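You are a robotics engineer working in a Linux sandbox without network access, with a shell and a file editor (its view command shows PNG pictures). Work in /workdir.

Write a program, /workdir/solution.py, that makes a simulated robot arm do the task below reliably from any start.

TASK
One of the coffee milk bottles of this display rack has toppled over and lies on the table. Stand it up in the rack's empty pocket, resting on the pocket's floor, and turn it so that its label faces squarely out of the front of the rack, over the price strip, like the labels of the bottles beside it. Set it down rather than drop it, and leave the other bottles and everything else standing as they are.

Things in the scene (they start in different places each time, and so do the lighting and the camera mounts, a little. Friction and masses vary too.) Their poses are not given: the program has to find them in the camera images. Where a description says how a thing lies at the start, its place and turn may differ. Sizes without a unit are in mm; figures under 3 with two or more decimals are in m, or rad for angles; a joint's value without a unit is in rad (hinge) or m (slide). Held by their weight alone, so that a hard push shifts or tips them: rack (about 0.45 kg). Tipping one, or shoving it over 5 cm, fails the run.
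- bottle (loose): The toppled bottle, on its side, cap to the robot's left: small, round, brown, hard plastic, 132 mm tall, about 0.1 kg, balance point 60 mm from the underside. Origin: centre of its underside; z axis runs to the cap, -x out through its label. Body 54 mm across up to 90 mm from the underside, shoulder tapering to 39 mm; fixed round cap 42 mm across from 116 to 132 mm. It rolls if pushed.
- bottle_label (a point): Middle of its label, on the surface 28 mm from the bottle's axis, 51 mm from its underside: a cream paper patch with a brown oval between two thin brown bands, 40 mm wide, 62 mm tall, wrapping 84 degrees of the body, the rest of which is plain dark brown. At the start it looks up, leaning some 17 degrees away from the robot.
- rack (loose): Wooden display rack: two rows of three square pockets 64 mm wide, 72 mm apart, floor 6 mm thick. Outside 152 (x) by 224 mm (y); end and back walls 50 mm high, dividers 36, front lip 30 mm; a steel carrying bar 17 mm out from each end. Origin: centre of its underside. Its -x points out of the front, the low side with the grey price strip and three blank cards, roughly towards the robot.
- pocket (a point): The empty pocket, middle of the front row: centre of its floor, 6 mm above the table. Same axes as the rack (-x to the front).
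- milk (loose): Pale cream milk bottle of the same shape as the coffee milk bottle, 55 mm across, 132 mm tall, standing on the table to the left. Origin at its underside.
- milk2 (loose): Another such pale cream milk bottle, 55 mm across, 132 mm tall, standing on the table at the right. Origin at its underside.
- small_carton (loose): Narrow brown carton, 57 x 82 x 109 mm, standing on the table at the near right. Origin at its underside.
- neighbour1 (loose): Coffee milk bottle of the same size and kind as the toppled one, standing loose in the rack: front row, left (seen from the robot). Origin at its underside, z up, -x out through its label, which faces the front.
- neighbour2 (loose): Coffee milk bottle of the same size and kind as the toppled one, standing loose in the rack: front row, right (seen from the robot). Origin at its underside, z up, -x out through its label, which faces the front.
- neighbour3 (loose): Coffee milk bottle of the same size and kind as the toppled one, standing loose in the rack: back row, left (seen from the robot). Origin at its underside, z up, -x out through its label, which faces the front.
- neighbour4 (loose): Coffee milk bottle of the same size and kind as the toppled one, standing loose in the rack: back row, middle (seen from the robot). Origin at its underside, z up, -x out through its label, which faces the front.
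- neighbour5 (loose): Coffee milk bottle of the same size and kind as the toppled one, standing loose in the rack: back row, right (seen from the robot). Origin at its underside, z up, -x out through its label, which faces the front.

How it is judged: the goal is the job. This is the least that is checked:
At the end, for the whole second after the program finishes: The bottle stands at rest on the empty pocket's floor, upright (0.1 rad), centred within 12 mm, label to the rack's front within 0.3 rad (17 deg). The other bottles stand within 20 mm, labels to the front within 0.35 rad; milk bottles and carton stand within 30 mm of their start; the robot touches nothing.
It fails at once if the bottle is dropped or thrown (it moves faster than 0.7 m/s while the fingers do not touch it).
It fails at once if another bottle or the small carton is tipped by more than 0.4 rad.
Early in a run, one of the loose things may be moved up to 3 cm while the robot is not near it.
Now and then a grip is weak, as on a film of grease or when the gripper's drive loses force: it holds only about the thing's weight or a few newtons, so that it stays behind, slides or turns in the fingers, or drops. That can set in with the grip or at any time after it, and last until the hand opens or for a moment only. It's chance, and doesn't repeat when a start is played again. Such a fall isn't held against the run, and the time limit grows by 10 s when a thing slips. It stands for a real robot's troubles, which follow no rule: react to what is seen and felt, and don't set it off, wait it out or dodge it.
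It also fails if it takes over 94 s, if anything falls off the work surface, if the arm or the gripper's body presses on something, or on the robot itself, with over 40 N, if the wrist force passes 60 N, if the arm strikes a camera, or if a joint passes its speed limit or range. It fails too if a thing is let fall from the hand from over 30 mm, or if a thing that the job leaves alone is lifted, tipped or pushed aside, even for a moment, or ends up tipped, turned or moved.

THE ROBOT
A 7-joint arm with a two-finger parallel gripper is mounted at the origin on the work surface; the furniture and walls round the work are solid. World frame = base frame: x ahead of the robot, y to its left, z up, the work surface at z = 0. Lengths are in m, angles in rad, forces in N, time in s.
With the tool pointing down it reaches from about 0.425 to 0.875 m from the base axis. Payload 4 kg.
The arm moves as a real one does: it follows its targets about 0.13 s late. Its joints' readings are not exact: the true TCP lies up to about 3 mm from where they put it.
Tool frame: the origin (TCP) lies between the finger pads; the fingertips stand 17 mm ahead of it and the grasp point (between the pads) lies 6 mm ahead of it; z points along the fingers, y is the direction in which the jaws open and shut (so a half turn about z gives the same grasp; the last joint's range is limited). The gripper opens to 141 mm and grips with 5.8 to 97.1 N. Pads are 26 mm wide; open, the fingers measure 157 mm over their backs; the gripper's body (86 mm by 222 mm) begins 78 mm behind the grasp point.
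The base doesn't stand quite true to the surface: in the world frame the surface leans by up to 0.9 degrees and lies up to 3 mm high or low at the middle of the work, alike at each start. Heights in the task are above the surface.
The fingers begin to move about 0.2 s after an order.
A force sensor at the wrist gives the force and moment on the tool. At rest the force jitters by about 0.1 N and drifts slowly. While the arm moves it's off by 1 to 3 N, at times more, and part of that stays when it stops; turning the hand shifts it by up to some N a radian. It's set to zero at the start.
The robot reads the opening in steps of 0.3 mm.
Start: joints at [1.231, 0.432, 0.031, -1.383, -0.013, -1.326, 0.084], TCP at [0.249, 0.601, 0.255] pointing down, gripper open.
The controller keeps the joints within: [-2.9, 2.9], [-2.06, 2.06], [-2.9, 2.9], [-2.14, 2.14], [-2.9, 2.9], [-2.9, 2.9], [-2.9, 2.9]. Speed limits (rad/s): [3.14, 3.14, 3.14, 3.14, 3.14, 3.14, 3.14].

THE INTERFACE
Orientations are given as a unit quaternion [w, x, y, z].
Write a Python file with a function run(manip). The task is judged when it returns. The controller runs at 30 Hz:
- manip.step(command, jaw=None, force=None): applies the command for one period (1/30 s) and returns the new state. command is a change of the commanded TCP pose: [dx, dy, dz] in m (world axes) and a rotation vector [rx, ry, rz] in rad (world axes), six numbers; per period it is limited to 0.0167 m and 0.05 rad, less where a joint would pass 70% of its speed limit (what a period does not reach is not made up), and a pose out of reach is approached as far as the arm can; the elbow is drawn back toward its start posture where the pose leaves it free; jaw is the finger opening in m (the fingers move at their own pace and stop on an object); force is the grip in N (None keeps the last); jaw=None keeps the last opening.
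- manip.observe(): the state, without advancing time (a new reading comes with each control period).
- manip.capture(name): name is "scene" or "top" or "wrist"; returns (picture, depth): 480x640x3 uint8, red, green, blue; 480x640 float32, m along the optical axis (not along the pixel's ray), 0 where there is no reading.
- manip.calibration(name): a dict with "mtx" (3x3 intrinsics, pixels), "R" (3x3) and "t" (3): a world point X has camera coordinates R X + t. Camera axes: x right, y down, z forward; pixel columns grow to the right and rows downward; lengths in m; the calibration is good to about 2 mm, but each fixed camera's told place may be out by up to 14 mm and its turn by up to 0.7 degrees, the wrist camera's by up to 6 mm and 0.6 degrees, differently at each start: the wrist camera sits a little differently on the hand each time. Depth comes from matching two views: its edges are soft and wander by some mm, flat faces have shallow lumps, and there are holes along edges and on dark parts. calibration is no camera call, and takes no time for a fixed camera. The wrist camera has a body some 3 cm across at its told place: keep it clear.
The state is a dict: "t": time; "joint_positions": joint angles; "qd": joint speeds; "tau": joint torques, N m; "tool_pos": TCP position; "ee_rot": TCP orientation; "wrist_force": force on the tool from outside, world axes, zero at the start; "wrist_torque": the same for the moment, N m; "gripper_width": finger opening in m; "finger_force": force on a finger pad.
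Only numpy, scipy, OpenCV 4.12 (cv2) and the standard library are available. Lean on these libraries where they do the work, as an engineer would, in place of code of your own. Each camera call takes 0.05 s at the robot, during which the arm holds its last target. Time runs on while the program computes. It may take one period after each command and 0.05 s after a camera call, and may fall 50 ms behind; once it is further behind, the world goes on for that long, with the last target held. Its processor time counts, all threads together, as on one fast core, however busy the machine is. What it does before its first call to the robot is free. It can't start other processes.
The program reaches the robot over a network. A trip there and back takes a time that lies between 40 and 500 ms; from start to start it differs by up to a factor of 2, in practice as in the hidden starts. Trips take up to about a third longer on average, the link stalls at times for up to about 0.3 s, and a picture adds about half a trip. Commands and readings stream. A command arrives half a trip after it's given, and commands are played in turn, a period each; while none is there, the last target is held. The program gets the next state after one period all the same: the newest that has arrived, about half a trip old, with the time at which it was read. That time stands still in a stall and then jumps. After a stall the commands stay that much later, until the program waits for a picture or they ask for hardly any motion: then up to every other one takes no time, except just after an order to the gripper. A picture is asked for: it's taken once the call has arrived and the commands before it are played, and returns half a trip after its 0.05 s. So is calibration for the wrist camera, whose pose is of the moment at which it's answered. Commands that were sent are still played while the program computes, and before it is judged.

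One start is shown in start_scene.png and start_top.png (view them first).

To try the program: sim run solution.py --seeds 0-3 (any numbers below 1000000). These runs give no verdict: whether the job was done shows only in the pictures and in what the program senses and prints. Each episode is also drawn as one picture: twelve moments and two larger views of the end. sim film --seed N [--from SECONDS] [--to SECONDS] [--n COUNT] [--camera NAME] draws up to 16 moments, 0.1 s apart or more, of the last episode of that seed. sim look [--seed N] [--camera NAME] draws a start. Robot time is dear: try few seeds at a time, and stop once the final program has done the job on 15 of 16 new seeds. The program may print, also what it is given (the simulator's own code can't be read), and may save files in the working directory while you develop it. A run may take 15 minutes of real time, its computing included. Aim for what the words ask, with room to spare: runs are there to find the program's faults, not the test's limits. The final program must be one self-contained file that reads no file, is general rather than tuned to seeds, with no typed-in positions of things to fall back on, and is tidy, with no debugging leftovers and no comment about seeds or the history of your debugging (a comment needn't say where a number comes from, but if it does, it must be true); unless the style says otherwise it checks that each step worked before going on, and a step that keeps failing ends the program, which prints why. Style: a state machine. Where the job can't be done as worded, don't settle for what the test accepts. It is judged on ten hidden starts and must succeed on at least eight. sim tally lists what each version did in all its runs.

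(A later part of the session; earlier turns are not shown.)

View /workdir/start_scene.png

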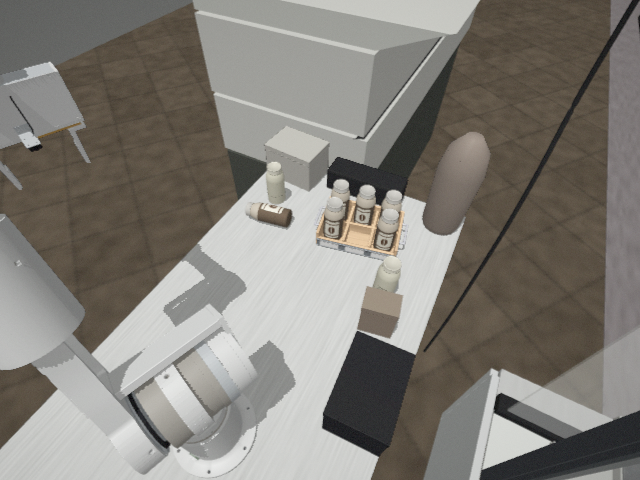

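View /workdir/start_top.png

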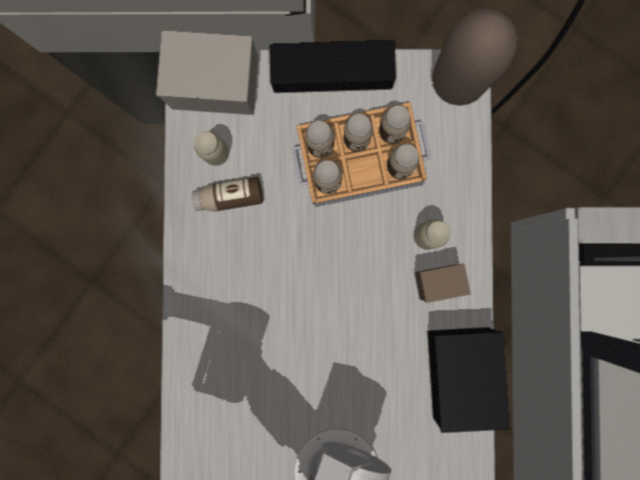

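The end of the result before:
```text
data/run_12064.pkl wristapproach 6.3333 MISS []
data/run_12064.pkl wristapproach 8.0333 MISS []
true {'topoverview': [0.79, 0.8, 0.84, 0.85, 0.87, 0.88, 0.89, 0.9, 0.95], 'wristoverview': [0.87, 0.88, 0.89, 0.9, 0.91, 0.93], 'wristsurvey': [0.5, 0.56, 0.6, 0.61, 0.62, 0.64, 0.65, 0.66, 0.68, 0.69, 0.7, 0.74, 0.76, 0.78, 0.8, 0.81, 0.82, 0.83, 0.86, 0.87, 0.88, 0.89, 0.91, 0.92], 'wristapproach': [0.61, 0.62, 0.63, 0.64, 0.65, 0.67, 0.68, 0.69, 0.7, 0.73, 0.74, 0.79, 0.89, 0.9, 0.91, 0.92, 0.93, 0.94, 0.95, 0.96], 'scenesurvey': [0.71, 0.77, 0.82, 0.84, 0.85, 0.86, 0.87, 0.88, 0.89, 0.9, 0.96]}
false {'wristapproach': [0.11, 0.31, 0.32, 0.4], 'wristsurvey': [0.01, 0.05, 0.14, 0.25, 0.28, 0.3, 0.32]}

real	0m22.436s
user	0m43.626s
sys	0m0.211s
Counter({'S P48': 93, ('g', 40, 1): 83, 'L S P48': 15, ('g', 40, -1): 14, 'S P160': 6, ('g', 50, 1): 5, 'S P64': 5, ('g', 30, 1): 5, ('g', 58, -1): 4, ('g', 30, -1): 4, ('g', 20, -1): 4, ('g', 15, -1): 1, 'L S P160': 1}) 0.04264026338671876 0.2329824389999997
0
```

```bash
cd /workdir && sim run solution.py --seeds 200-203
```

```text
seed 200: ran (53.46 s, 1.44 s of it while the program computed)
  peaks (forces smoothed over 0.04 s; joint_speed as a share of its limit): {'wrist_N': 10.72, 'joint_speed': 0.52}
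  printed:
    [  3.8 s] Bottle at [0.454 0.127 0.027]: going to stand it up
    [ 12.1 s] GRASP failed: the grip has too little force
    [ 16.1 s] Bottle at [0.455 0.128 0.027]: going to stand it up
    [ 33.9 s] Bottle at [0.442 0.168 0.064]: going to put it in the pocket
    [ 51.5 s] In the pocket: 2.5 mm off centre, label -1.6 deg off (seen)
    [ 51.5 s] Done: the bottle stands in the pocket with its label to the front.
seed 201: ran (41.65 s, 1.37 s of it while the program computed)
  peaks (forces smoothed over 0.04 s; joint_speed as a share of its limit): {'wrist_N': 9.22, 'joint_speed': 0.46}
  printed:
    [  3.4 s] Bottle at [0.489 0.215 0.026]: going to stand it up
    [  6.5 s] Things have shifted
    [  6.5 s] Bottle at [0.476 0.199 0.029]: going to stand it up
    [ 22.9 s] Bottle at [0.41  0.165 0.064]: going to put it in the pocket
    [ 39.8 s] In the pocket: 2.6 mm off centre, label -4.3 deg off (seen)
    [ 39.8 s] Done: the bottle stands in the pocket with its label to the front.
seed 202: ran (40.58 s, 1.31 s of it while the program computed)
  peaks (forces smoothed over 0.04 s; joint_speed as a share of its limit): {'wrist_N': 12.25, 'joint_speed': 0.51}
  printed:
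    [  3.3 s] Bottle at [0.414 0.253 0.026]: going to stand it up
    [  6.2 s] Things have shifted
    [  6.2 s] Bottle at [0.398 0.27  0.028]: going to stand it up
    [ 20.7 s] Bottle at [0.409 0.169 0.065]: going to put it in the pocket
    [ 38.7 s] In the pocket: 3.1 mm off centre, label 1.6 deg off (seen)
    [ 38.7 s] Done: the bottle stands in the pocket with its label to the front.
seed 203: ran (41.13 s, 1.03 s of it while the program computed)
  peaks (forces smoothed over 0.04 s; joint_speed as a share of its limit): {'wrist_N': 11.1, 'joint_speed': 0.51}
  printed:
    [  3.5 s] Bottle at [0.491 0.256 0.026]: going to stand it up
    [ 21.4 s] Bottle at [0.411 0.168 0.064]: going to put it in the pocket
    [ 39.2 s] In the pocket: 2.0 mm off centre, label -0.7 deg off (seen)
    [ 39.2 s] Done: the bottle stands in the pocket with its label to the front.
seed 200 drawn, picture: /workdir/pics/film_33_200.png
seed 201 drawn, picture: /workdir/pics/film_33_201.png
seed 202 drawn, picture: /workdir/pics/film_33_202.png
seed 203 drawn, picture: /workdir/pics/film_33_203.png
4 run
```

View /workdir/pics/film_33_200.png

View /workdir/pics/film_33_201.png

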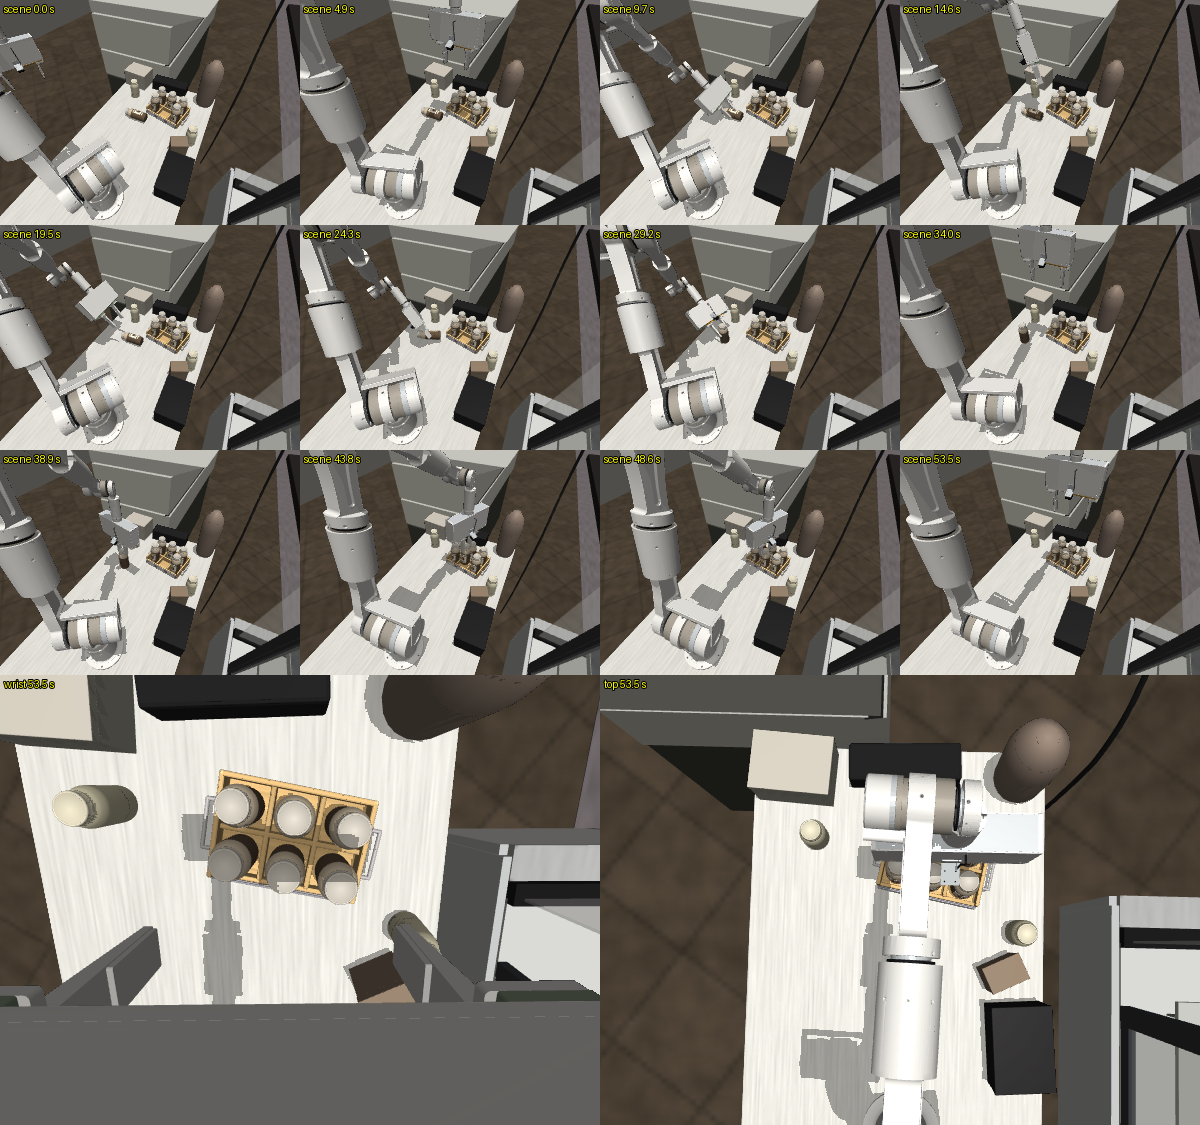

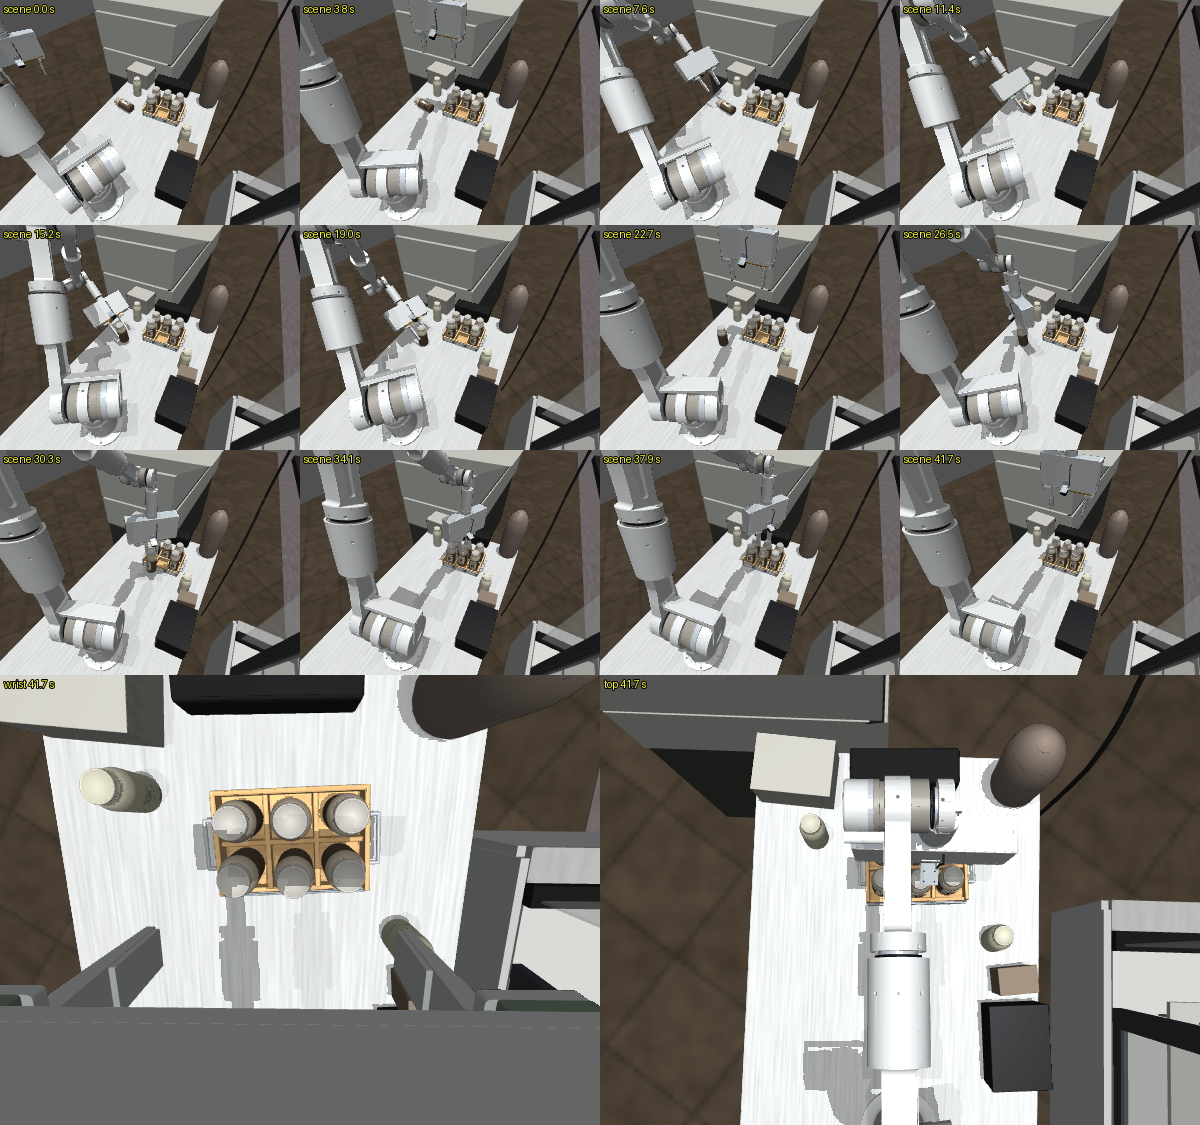

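```bash
cd /workdir && sim run solution.py --seeds 204-207
```

```text
seed 204: ran (42.4 s, 1.39 s of it while the program computed)
  peaks (forces smoothed over 0.04 s; joint_speed as a share of its limit): {'wrist_N': 16.22, 'joint_speed': 0.54}
  printed:
    [  3.7 s] Bottle at [0.5   0.208 0.027]: going to stand it up
    [ 21.5 s] Bottle at [0.409 0.169 0.065]: going to put it in the pocket
    [ 40.2 s] In the pocket: 1.9 mm off centre, label -0.7 deg off (seen)
    [ 40.2 s] Done: the bottle stands in the pocket with its label to the front.
seed 205: ran (45.7 s, 1.2 s of it while the program computed)
  peaks (forces smoothed over 0.04 s; joint_speed as a share of its limit): {'wrist_N': 15.38, 'joint_speed': 0.47}
  printed:
    [  3.7 s] Bottle at [0.545 0.231 0.027]: going to stand it up
    [ 19.9 s] Bottle at [0.439 0.17  0.065]: going to put it in the pocket
    [ 43.6 s] In the pocket: 1.7 mm off centre, label -0.4 deg off (seen)
    [ 43.6 s] Done: the bottle stands in the pocket with its label to the front.
seed 206: ran (50.61 s, 1.38 s of it while the program computed)
  peaks (forces smoothed over 0.04 s; joint_speed as a share of its limit): {'wrist_N': 11.77, 'joint_speed': 0.52}
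  printed:
    [  3.1 s] Bottle at [0.554 0.247 0.027]: going to lay it in the open
    [ 16.5 s] Bottle at [0.44  0.231 0.025]: going to stand it up
    [ 31.7 s] Bottle at [0.41  0.169 0.064]: going to put it in the pocket
    [ 48.7 s] In the pocket: 2.3 mm off centre, label -1.2 deg off (seen)
    [ 48.7 s] Done: the bottle stands in the pocket with its label to the front.
seed 207: ran (53.49 s, 1.27 s of it while the program computed)
  peaks (forces smoothed over 0.04 s; joint_speed as a share of its limit): {'wrist_N': 11.01, 'joint_speed': 0.44}
  printed:
    [  3.7 s] Bottle at [0.528 0.136 0.027]: going to stand it up
    [ 22.0 s] Bottle at [0.502 0.167 0.064]: going to put it in the pocket
    [ 27.6 s] LIFT failed: the bottle slid 11 mm and turned 1 deg in the hand
    [ 33.5 s] Bottle at [0.503 0.16  0.065]: going to put it in the pocket
    [ 51.5 s] In the pocket: 2.6 mm off centre, label -0.3 deg off (seen)
    [ 51.5 s] Done: the bottle stands in the pocket with its label to the front.
seed 204 drawn, picture: /workdir/pics/film_37_204.png
seed 205 drawn, picture: /workdir/pics/film_37_205.png
seed 206 drawn, picture: /workdir/pics/film_37_206.png
seed 207 drawn, picture: /workdir/pics/film_37_207.png
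4 run
```

```bash
cd /workdir && sim run solution.py --seeds 208-211; sim tally | tail -2
```

View /workdir/pics/film_37_207.png

```text
seed 208: ran (53.53 s, 1.43 s of it while the program computed)
  peaks (forces smoothed over 0.04 s; joint_speed as a share of its limit): {'wrist_N': 14.7, 'joint_speed': 0.45}
  printed:
    [  3.6 s] Bottle at [0.512 0.132 0.026]: going to lay it in the open
    [ 16.5 s] Bottle at [0.44  0.168 0.026]: going to stand it up
    [ 33.4 s] Bottle at [0.412 0.167 0.064]: going to put it in the pocket
    [ 51.5 s] In the pocket: 3.3 mm off centre, label 1.4 deg off (seen)
    [ 51.5 s] Done: the bottle stands in the pocket with its label to the front.
seed 209: ran (41.39 s, 1.2 s of it while the program computed)
  peaks (forces smoothed over 0.04 s; joint_speed as a share of its limit): {'wrist_N': 12.32, 'joint_speed': 0.59}
  printed:
    [  3.6 s] Bottle at [0.428 0.14  0.027]: going to stand it up
    [  6.7 s] Things have shifted
    [  6.7 s] Bottle at [0.411 0.151 0.028]: going to stand it up
    [ 21.7 s] Bottle at [0.413 0.171 0.065]: going to put it in the pocket
    [ 39.6 s] In the pocket: 1.4 mm off centre, label 4.6 deg off (seen)
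    [ 39.6 s] Done: the bottle stands in the pocket with its label to the front.
seed 210: ran (40.86 s, 1.12 s of it while the program computed)
  peaks (forces smoothed over 0.04 s; joint_speed as a share of its limit): {'wrist_N': 9.56, 'joint_speed': 0.51}
  printed:
    [  3.4 s] Bottle at [0.437 0.27  0.027]: going to stand it up
    [ 20.5 s] Bottle at [0.414 0.166 0.065]: going to put it in the pocket
    [ 38.9 s] In the pocket: 1.9 mm off centre, label 1.9 deg off (seen)
    [ 38.9 s] Done: the bottle stands in the pocket with its label to the front.
seed 211: ran (45.19 s, 1.18 s of it while the program computed)
  peaks (forces smoothed over 0.04 s; joint_speed as a share of its limit): {'wrist_N': 10.66, 'joint_speed': 0.48}
  printed:
    [  3.4 s] Bottle at [0.453 0.292 0.026]: going to stand it up
    [ 20.5 s] Bottle at [0.413 0.169 0.064]: going to put it in the pocket
    [ 43.2 s] In the pocket: 4.2 mm off centre, label 0.7 deg off (seen)
    [ 43.2 s] Done: the bottle stands in the pocket with its label to the front.
seed 208 drawn, picture: /workdir/pics/film_41_208.png
seed 209 drawn, picture: /workdir/pics/film_41_209.png
seed 210 drawn, picture: /workdir/pics/film_41_210.png
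seed 211 drawn, picture: /workdir/pics/film_41_211.png
4 run
version 13, dev.py: 1 runs, on seeds 108; peak wrist force 15 N, highest fall 10 mm, largest shift of a thing to be left alone 2 mm
version 14, solution.py as it stands: 12 runs, on seeds 200-211; peak wrist force 16 N, highest fall 0 mm, largest shift of a thing to be left alone 2 mm
```

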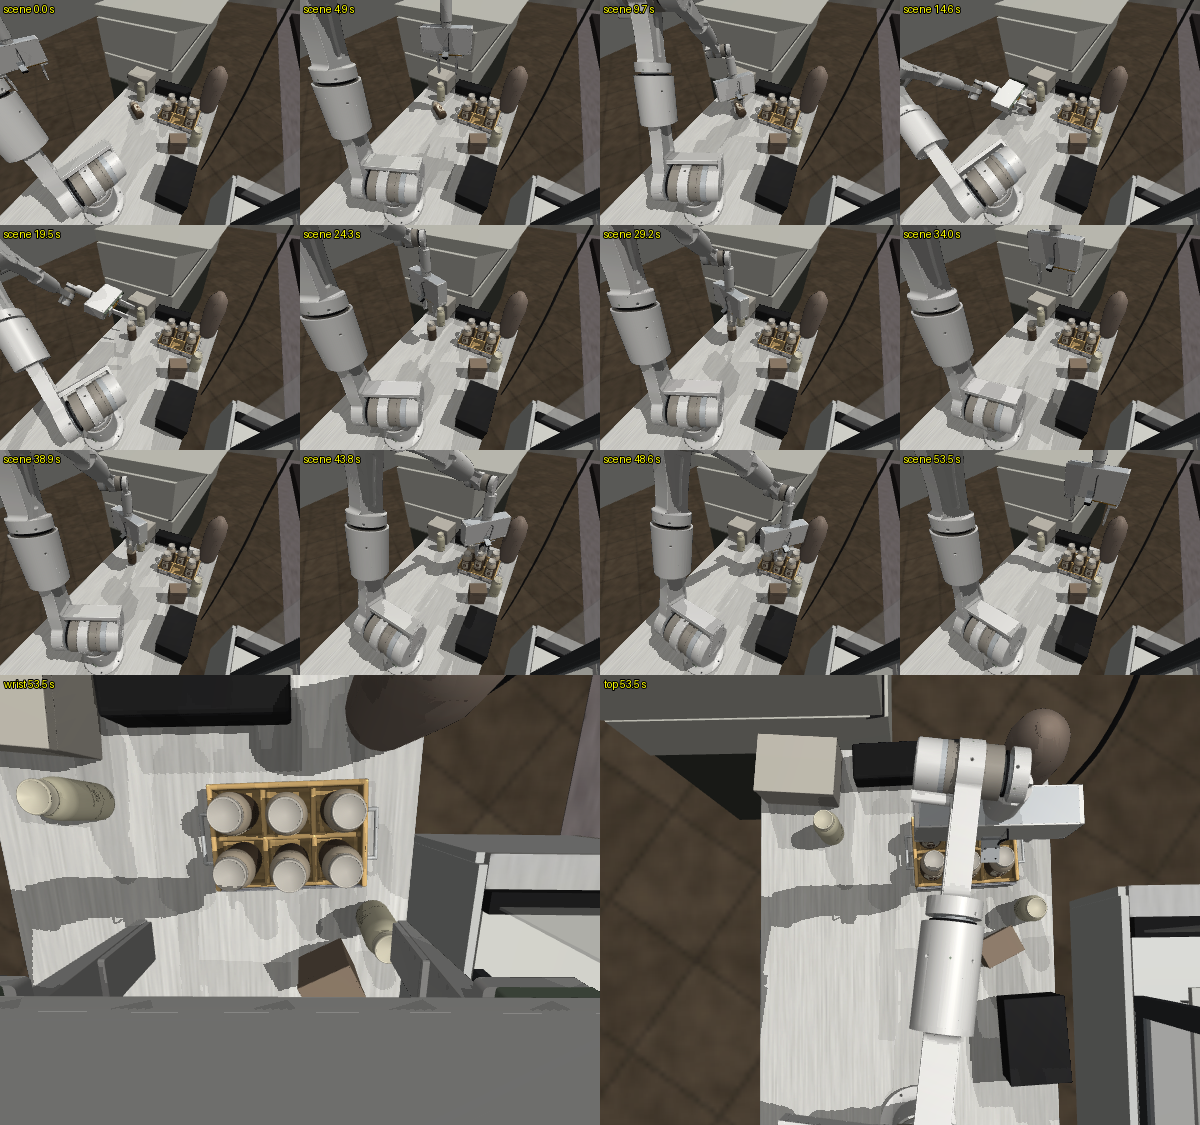

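```bash
cd /workdir && sim run solution.py --seeds 212-215; sim tally | tail -1
```

```text
seed 212: ran (45.68 s, 1.65 s of it while the program computed)
  peaks (forces smoothed over 0.04 s; joint_speed as a share of its limit): {'wrist_N': 14.16, 'joint_speed': 0.49}
  printed:
    [  3.3 s] Bottle at [0.397 0.259 0.027]: going to stand it up
    [  6.4 s] Things have shifted
    [  6.4 s] Bottle at [0.418 0.27  0.026]: going to stand it up
    [ 23.0 s] Bottle at [0.407 0.168 0.065]: going to put it in the pocket
    [ 43.5 s] In the pocket: 4.8 mm off centre, label 2.9 deg off (seen)
    [ 43.5 s] Done: the bottle stands in the pocket with its label to the front.
seed 213: ran (42.41 s, 1.41 s of it while the program computed)
  peaks (forces smoothed over 0.04 s; joint_speed as a share of its limit): {'wrist_N': 11.47, 'joint_speed': 0.55}
  printed:
    [  3.6 s] Bottle at [0.522 0.222 0.026]: going to stand it up
    [ 21.8 s] Bottle at [0.443 0.174 0.065]: going to put it in the pocket
    [ 40.4 s] In the pocket: 2.7 mm off centre, label -0.9 deg off (seen)
    [ 40.4 s] Done: the bottle stands in the pocket with its label to the front.
seed 214: ran (43.87 s, 1.38 s of it while the program computed)
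  peaks (forces smoothed over 0.04 s; joint_speed as a share of its limit): {'wrist_N': 12.6, 'joint_speed': 0.49}
  printed:
    [  3.3 s] Bottle at [0.494 0.198 0.027]: going to stand it up
    [ 19.6 s] Bottle at [0.438 0.167 0.064]: going to put it in the pocket
    [ 41.9 s] In the pocket: 2.3 mm off centre, label -0.5 deg off (seen)
    [ 41.9 s] Done: the bottle stands in the pocket with its label to the front.
seed 215: ran (43.33 s, 1.34 s of it while the program computed)
  peaks (forces smoothed over 0.04 s; joint_speed as a share of its limit): {'wrist_N': 13.54, 'joint_speed': 0.49}
  printed:
    [  3.3 s] Bottle at [0.419 0.213 0.027]: going to stand it up
    [ 19.8 s] Bottle at [0.406 0.171 0.065]: going to put it in the pocket
    [ 41.3 s] In the pocket: 5.2 mm off centre, label 1.8 deg off (seen)
    [ 41.3 s] Done: the bottle stands in the pocket with its label to the front.
seed 212 drawn, picture: /workdir/pics/film_45_212.png
seed 213 drawn, picture: /workdir/pics/film_45_213.png
seed 214 drawn, picture: /workdir/pics/film_45_214.png
seed 215 drawn, picture: /workdir/pics/film_45_215.png
4 run
version 14, solution.py as it stands: 16 runs, on seeds 200-215; peak wrist force 16 N, highest fall 0 mm, largest shift of a thing to be left alone 2 mm
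```

```bash
cd /workdir && python3 -c "
import cv2,glob,numpy as np
t=[]
for s in range(200,216):
    im=cv2.imread(glob.glob(f'pics/film_*_{s}.png')[0]); c=cv2.resize(im[675:1010,0:500],(400,268),interpolation=cv2.INTER_AREA); cv2.putText(c,str(s),(340,260),0,0.7,(0,0,255),2); t.append(c)
cv2.imwrite('m.png',np.vstack([np.hstack(t[i:i+4]) for i in range(0,16,4)]))
"; sim film --seed 215 --from 43.2 --to 43.3 --n 1 --camera scene
```

View /workdir/m.png

```text
picture: /workdir/pics/part_2_215.png
```

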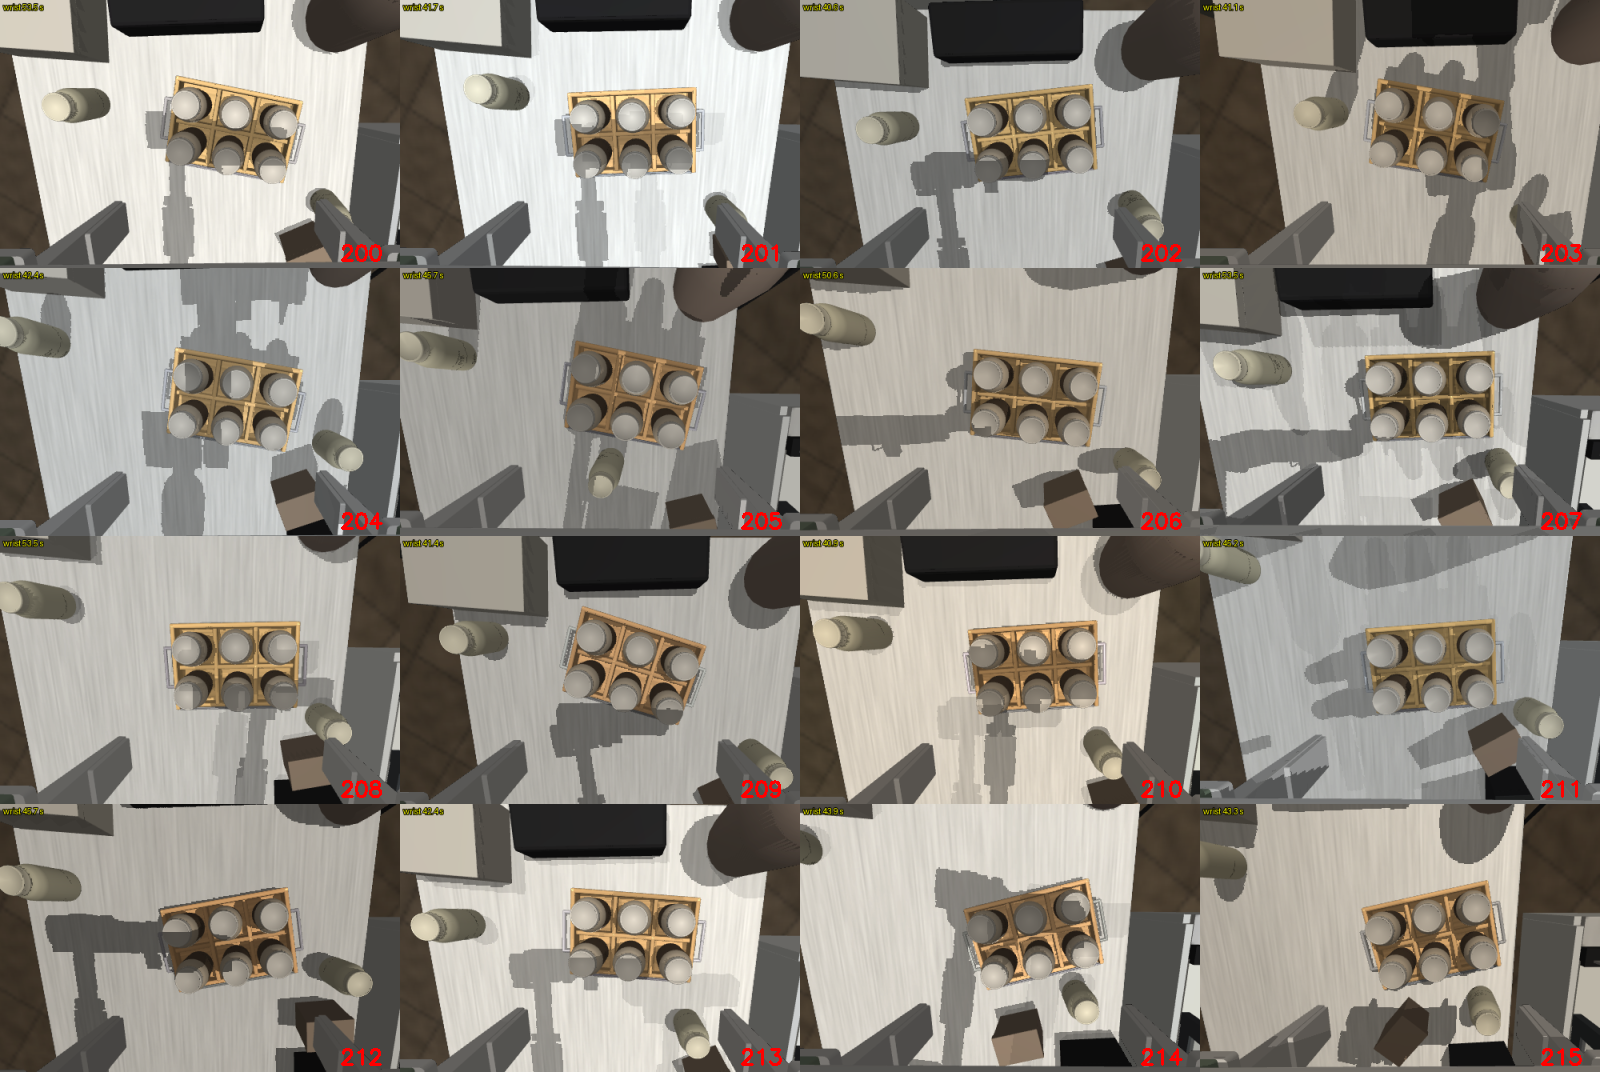

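```bash
cd /workdir && python3 -c "
import cv2; print(cv2.imread('pics/part_2_215.png').shape)"
for s in 200:53.4 201:41.6 207:53.4 209:41.3 212:45.6; do sim film --seed ${s%:*} --from ${s#*:} --n 1 --camera scene; done; ls pics | grep part
```

```text
(450, 1200, 3)
picture: /workdir/pics/part_3_200.png
picture: /workdir/pics/part_4_201.png
picture: /workdir/pics/part_5_207.png
picture: /workdir/pics/part_6_209.png
picture: /workdir/pics/part_7_212.png
part_0_105.png
part_1_101.png
part_2_215.png
part_3_200.png
part_4_201.png
part_5_207.png
part_6_209.png
part_7_212.png
```

```bash
cd /workdir && python3 -c "
import cv2,numpy as np
t=[]
for f in ['2_215','3_200','4_201','5_207','6_209','7_212']:
    im=cv2.imread(f'pics/part_{f}.png'); c=cv2.resize(im[150:310,270:450],None,fx=3,fy=3,interpolation=cv2.INTER_CUBIC); cv2.putText(c,f[2:],(10,30),0,0.9,(0,0,255),2); t.append(c)
cv2.imwrite('m.png',np.vstack([np.hstack(t[:3]),np.hstack(t[3:])]))"
```

View /workdir/m.png

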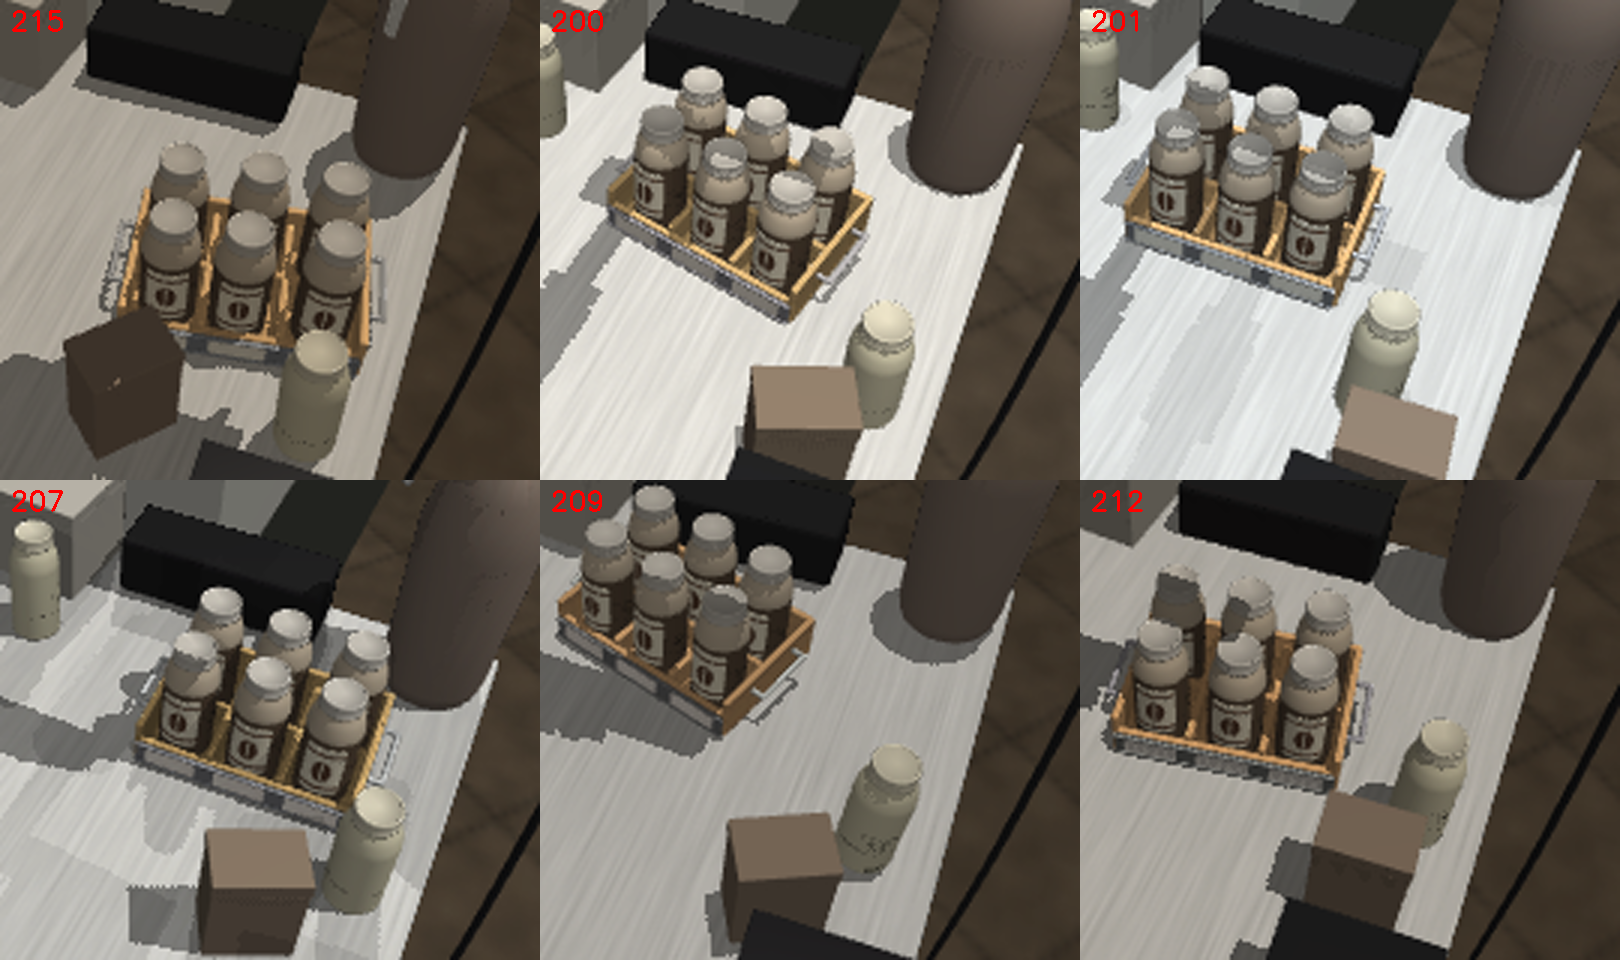

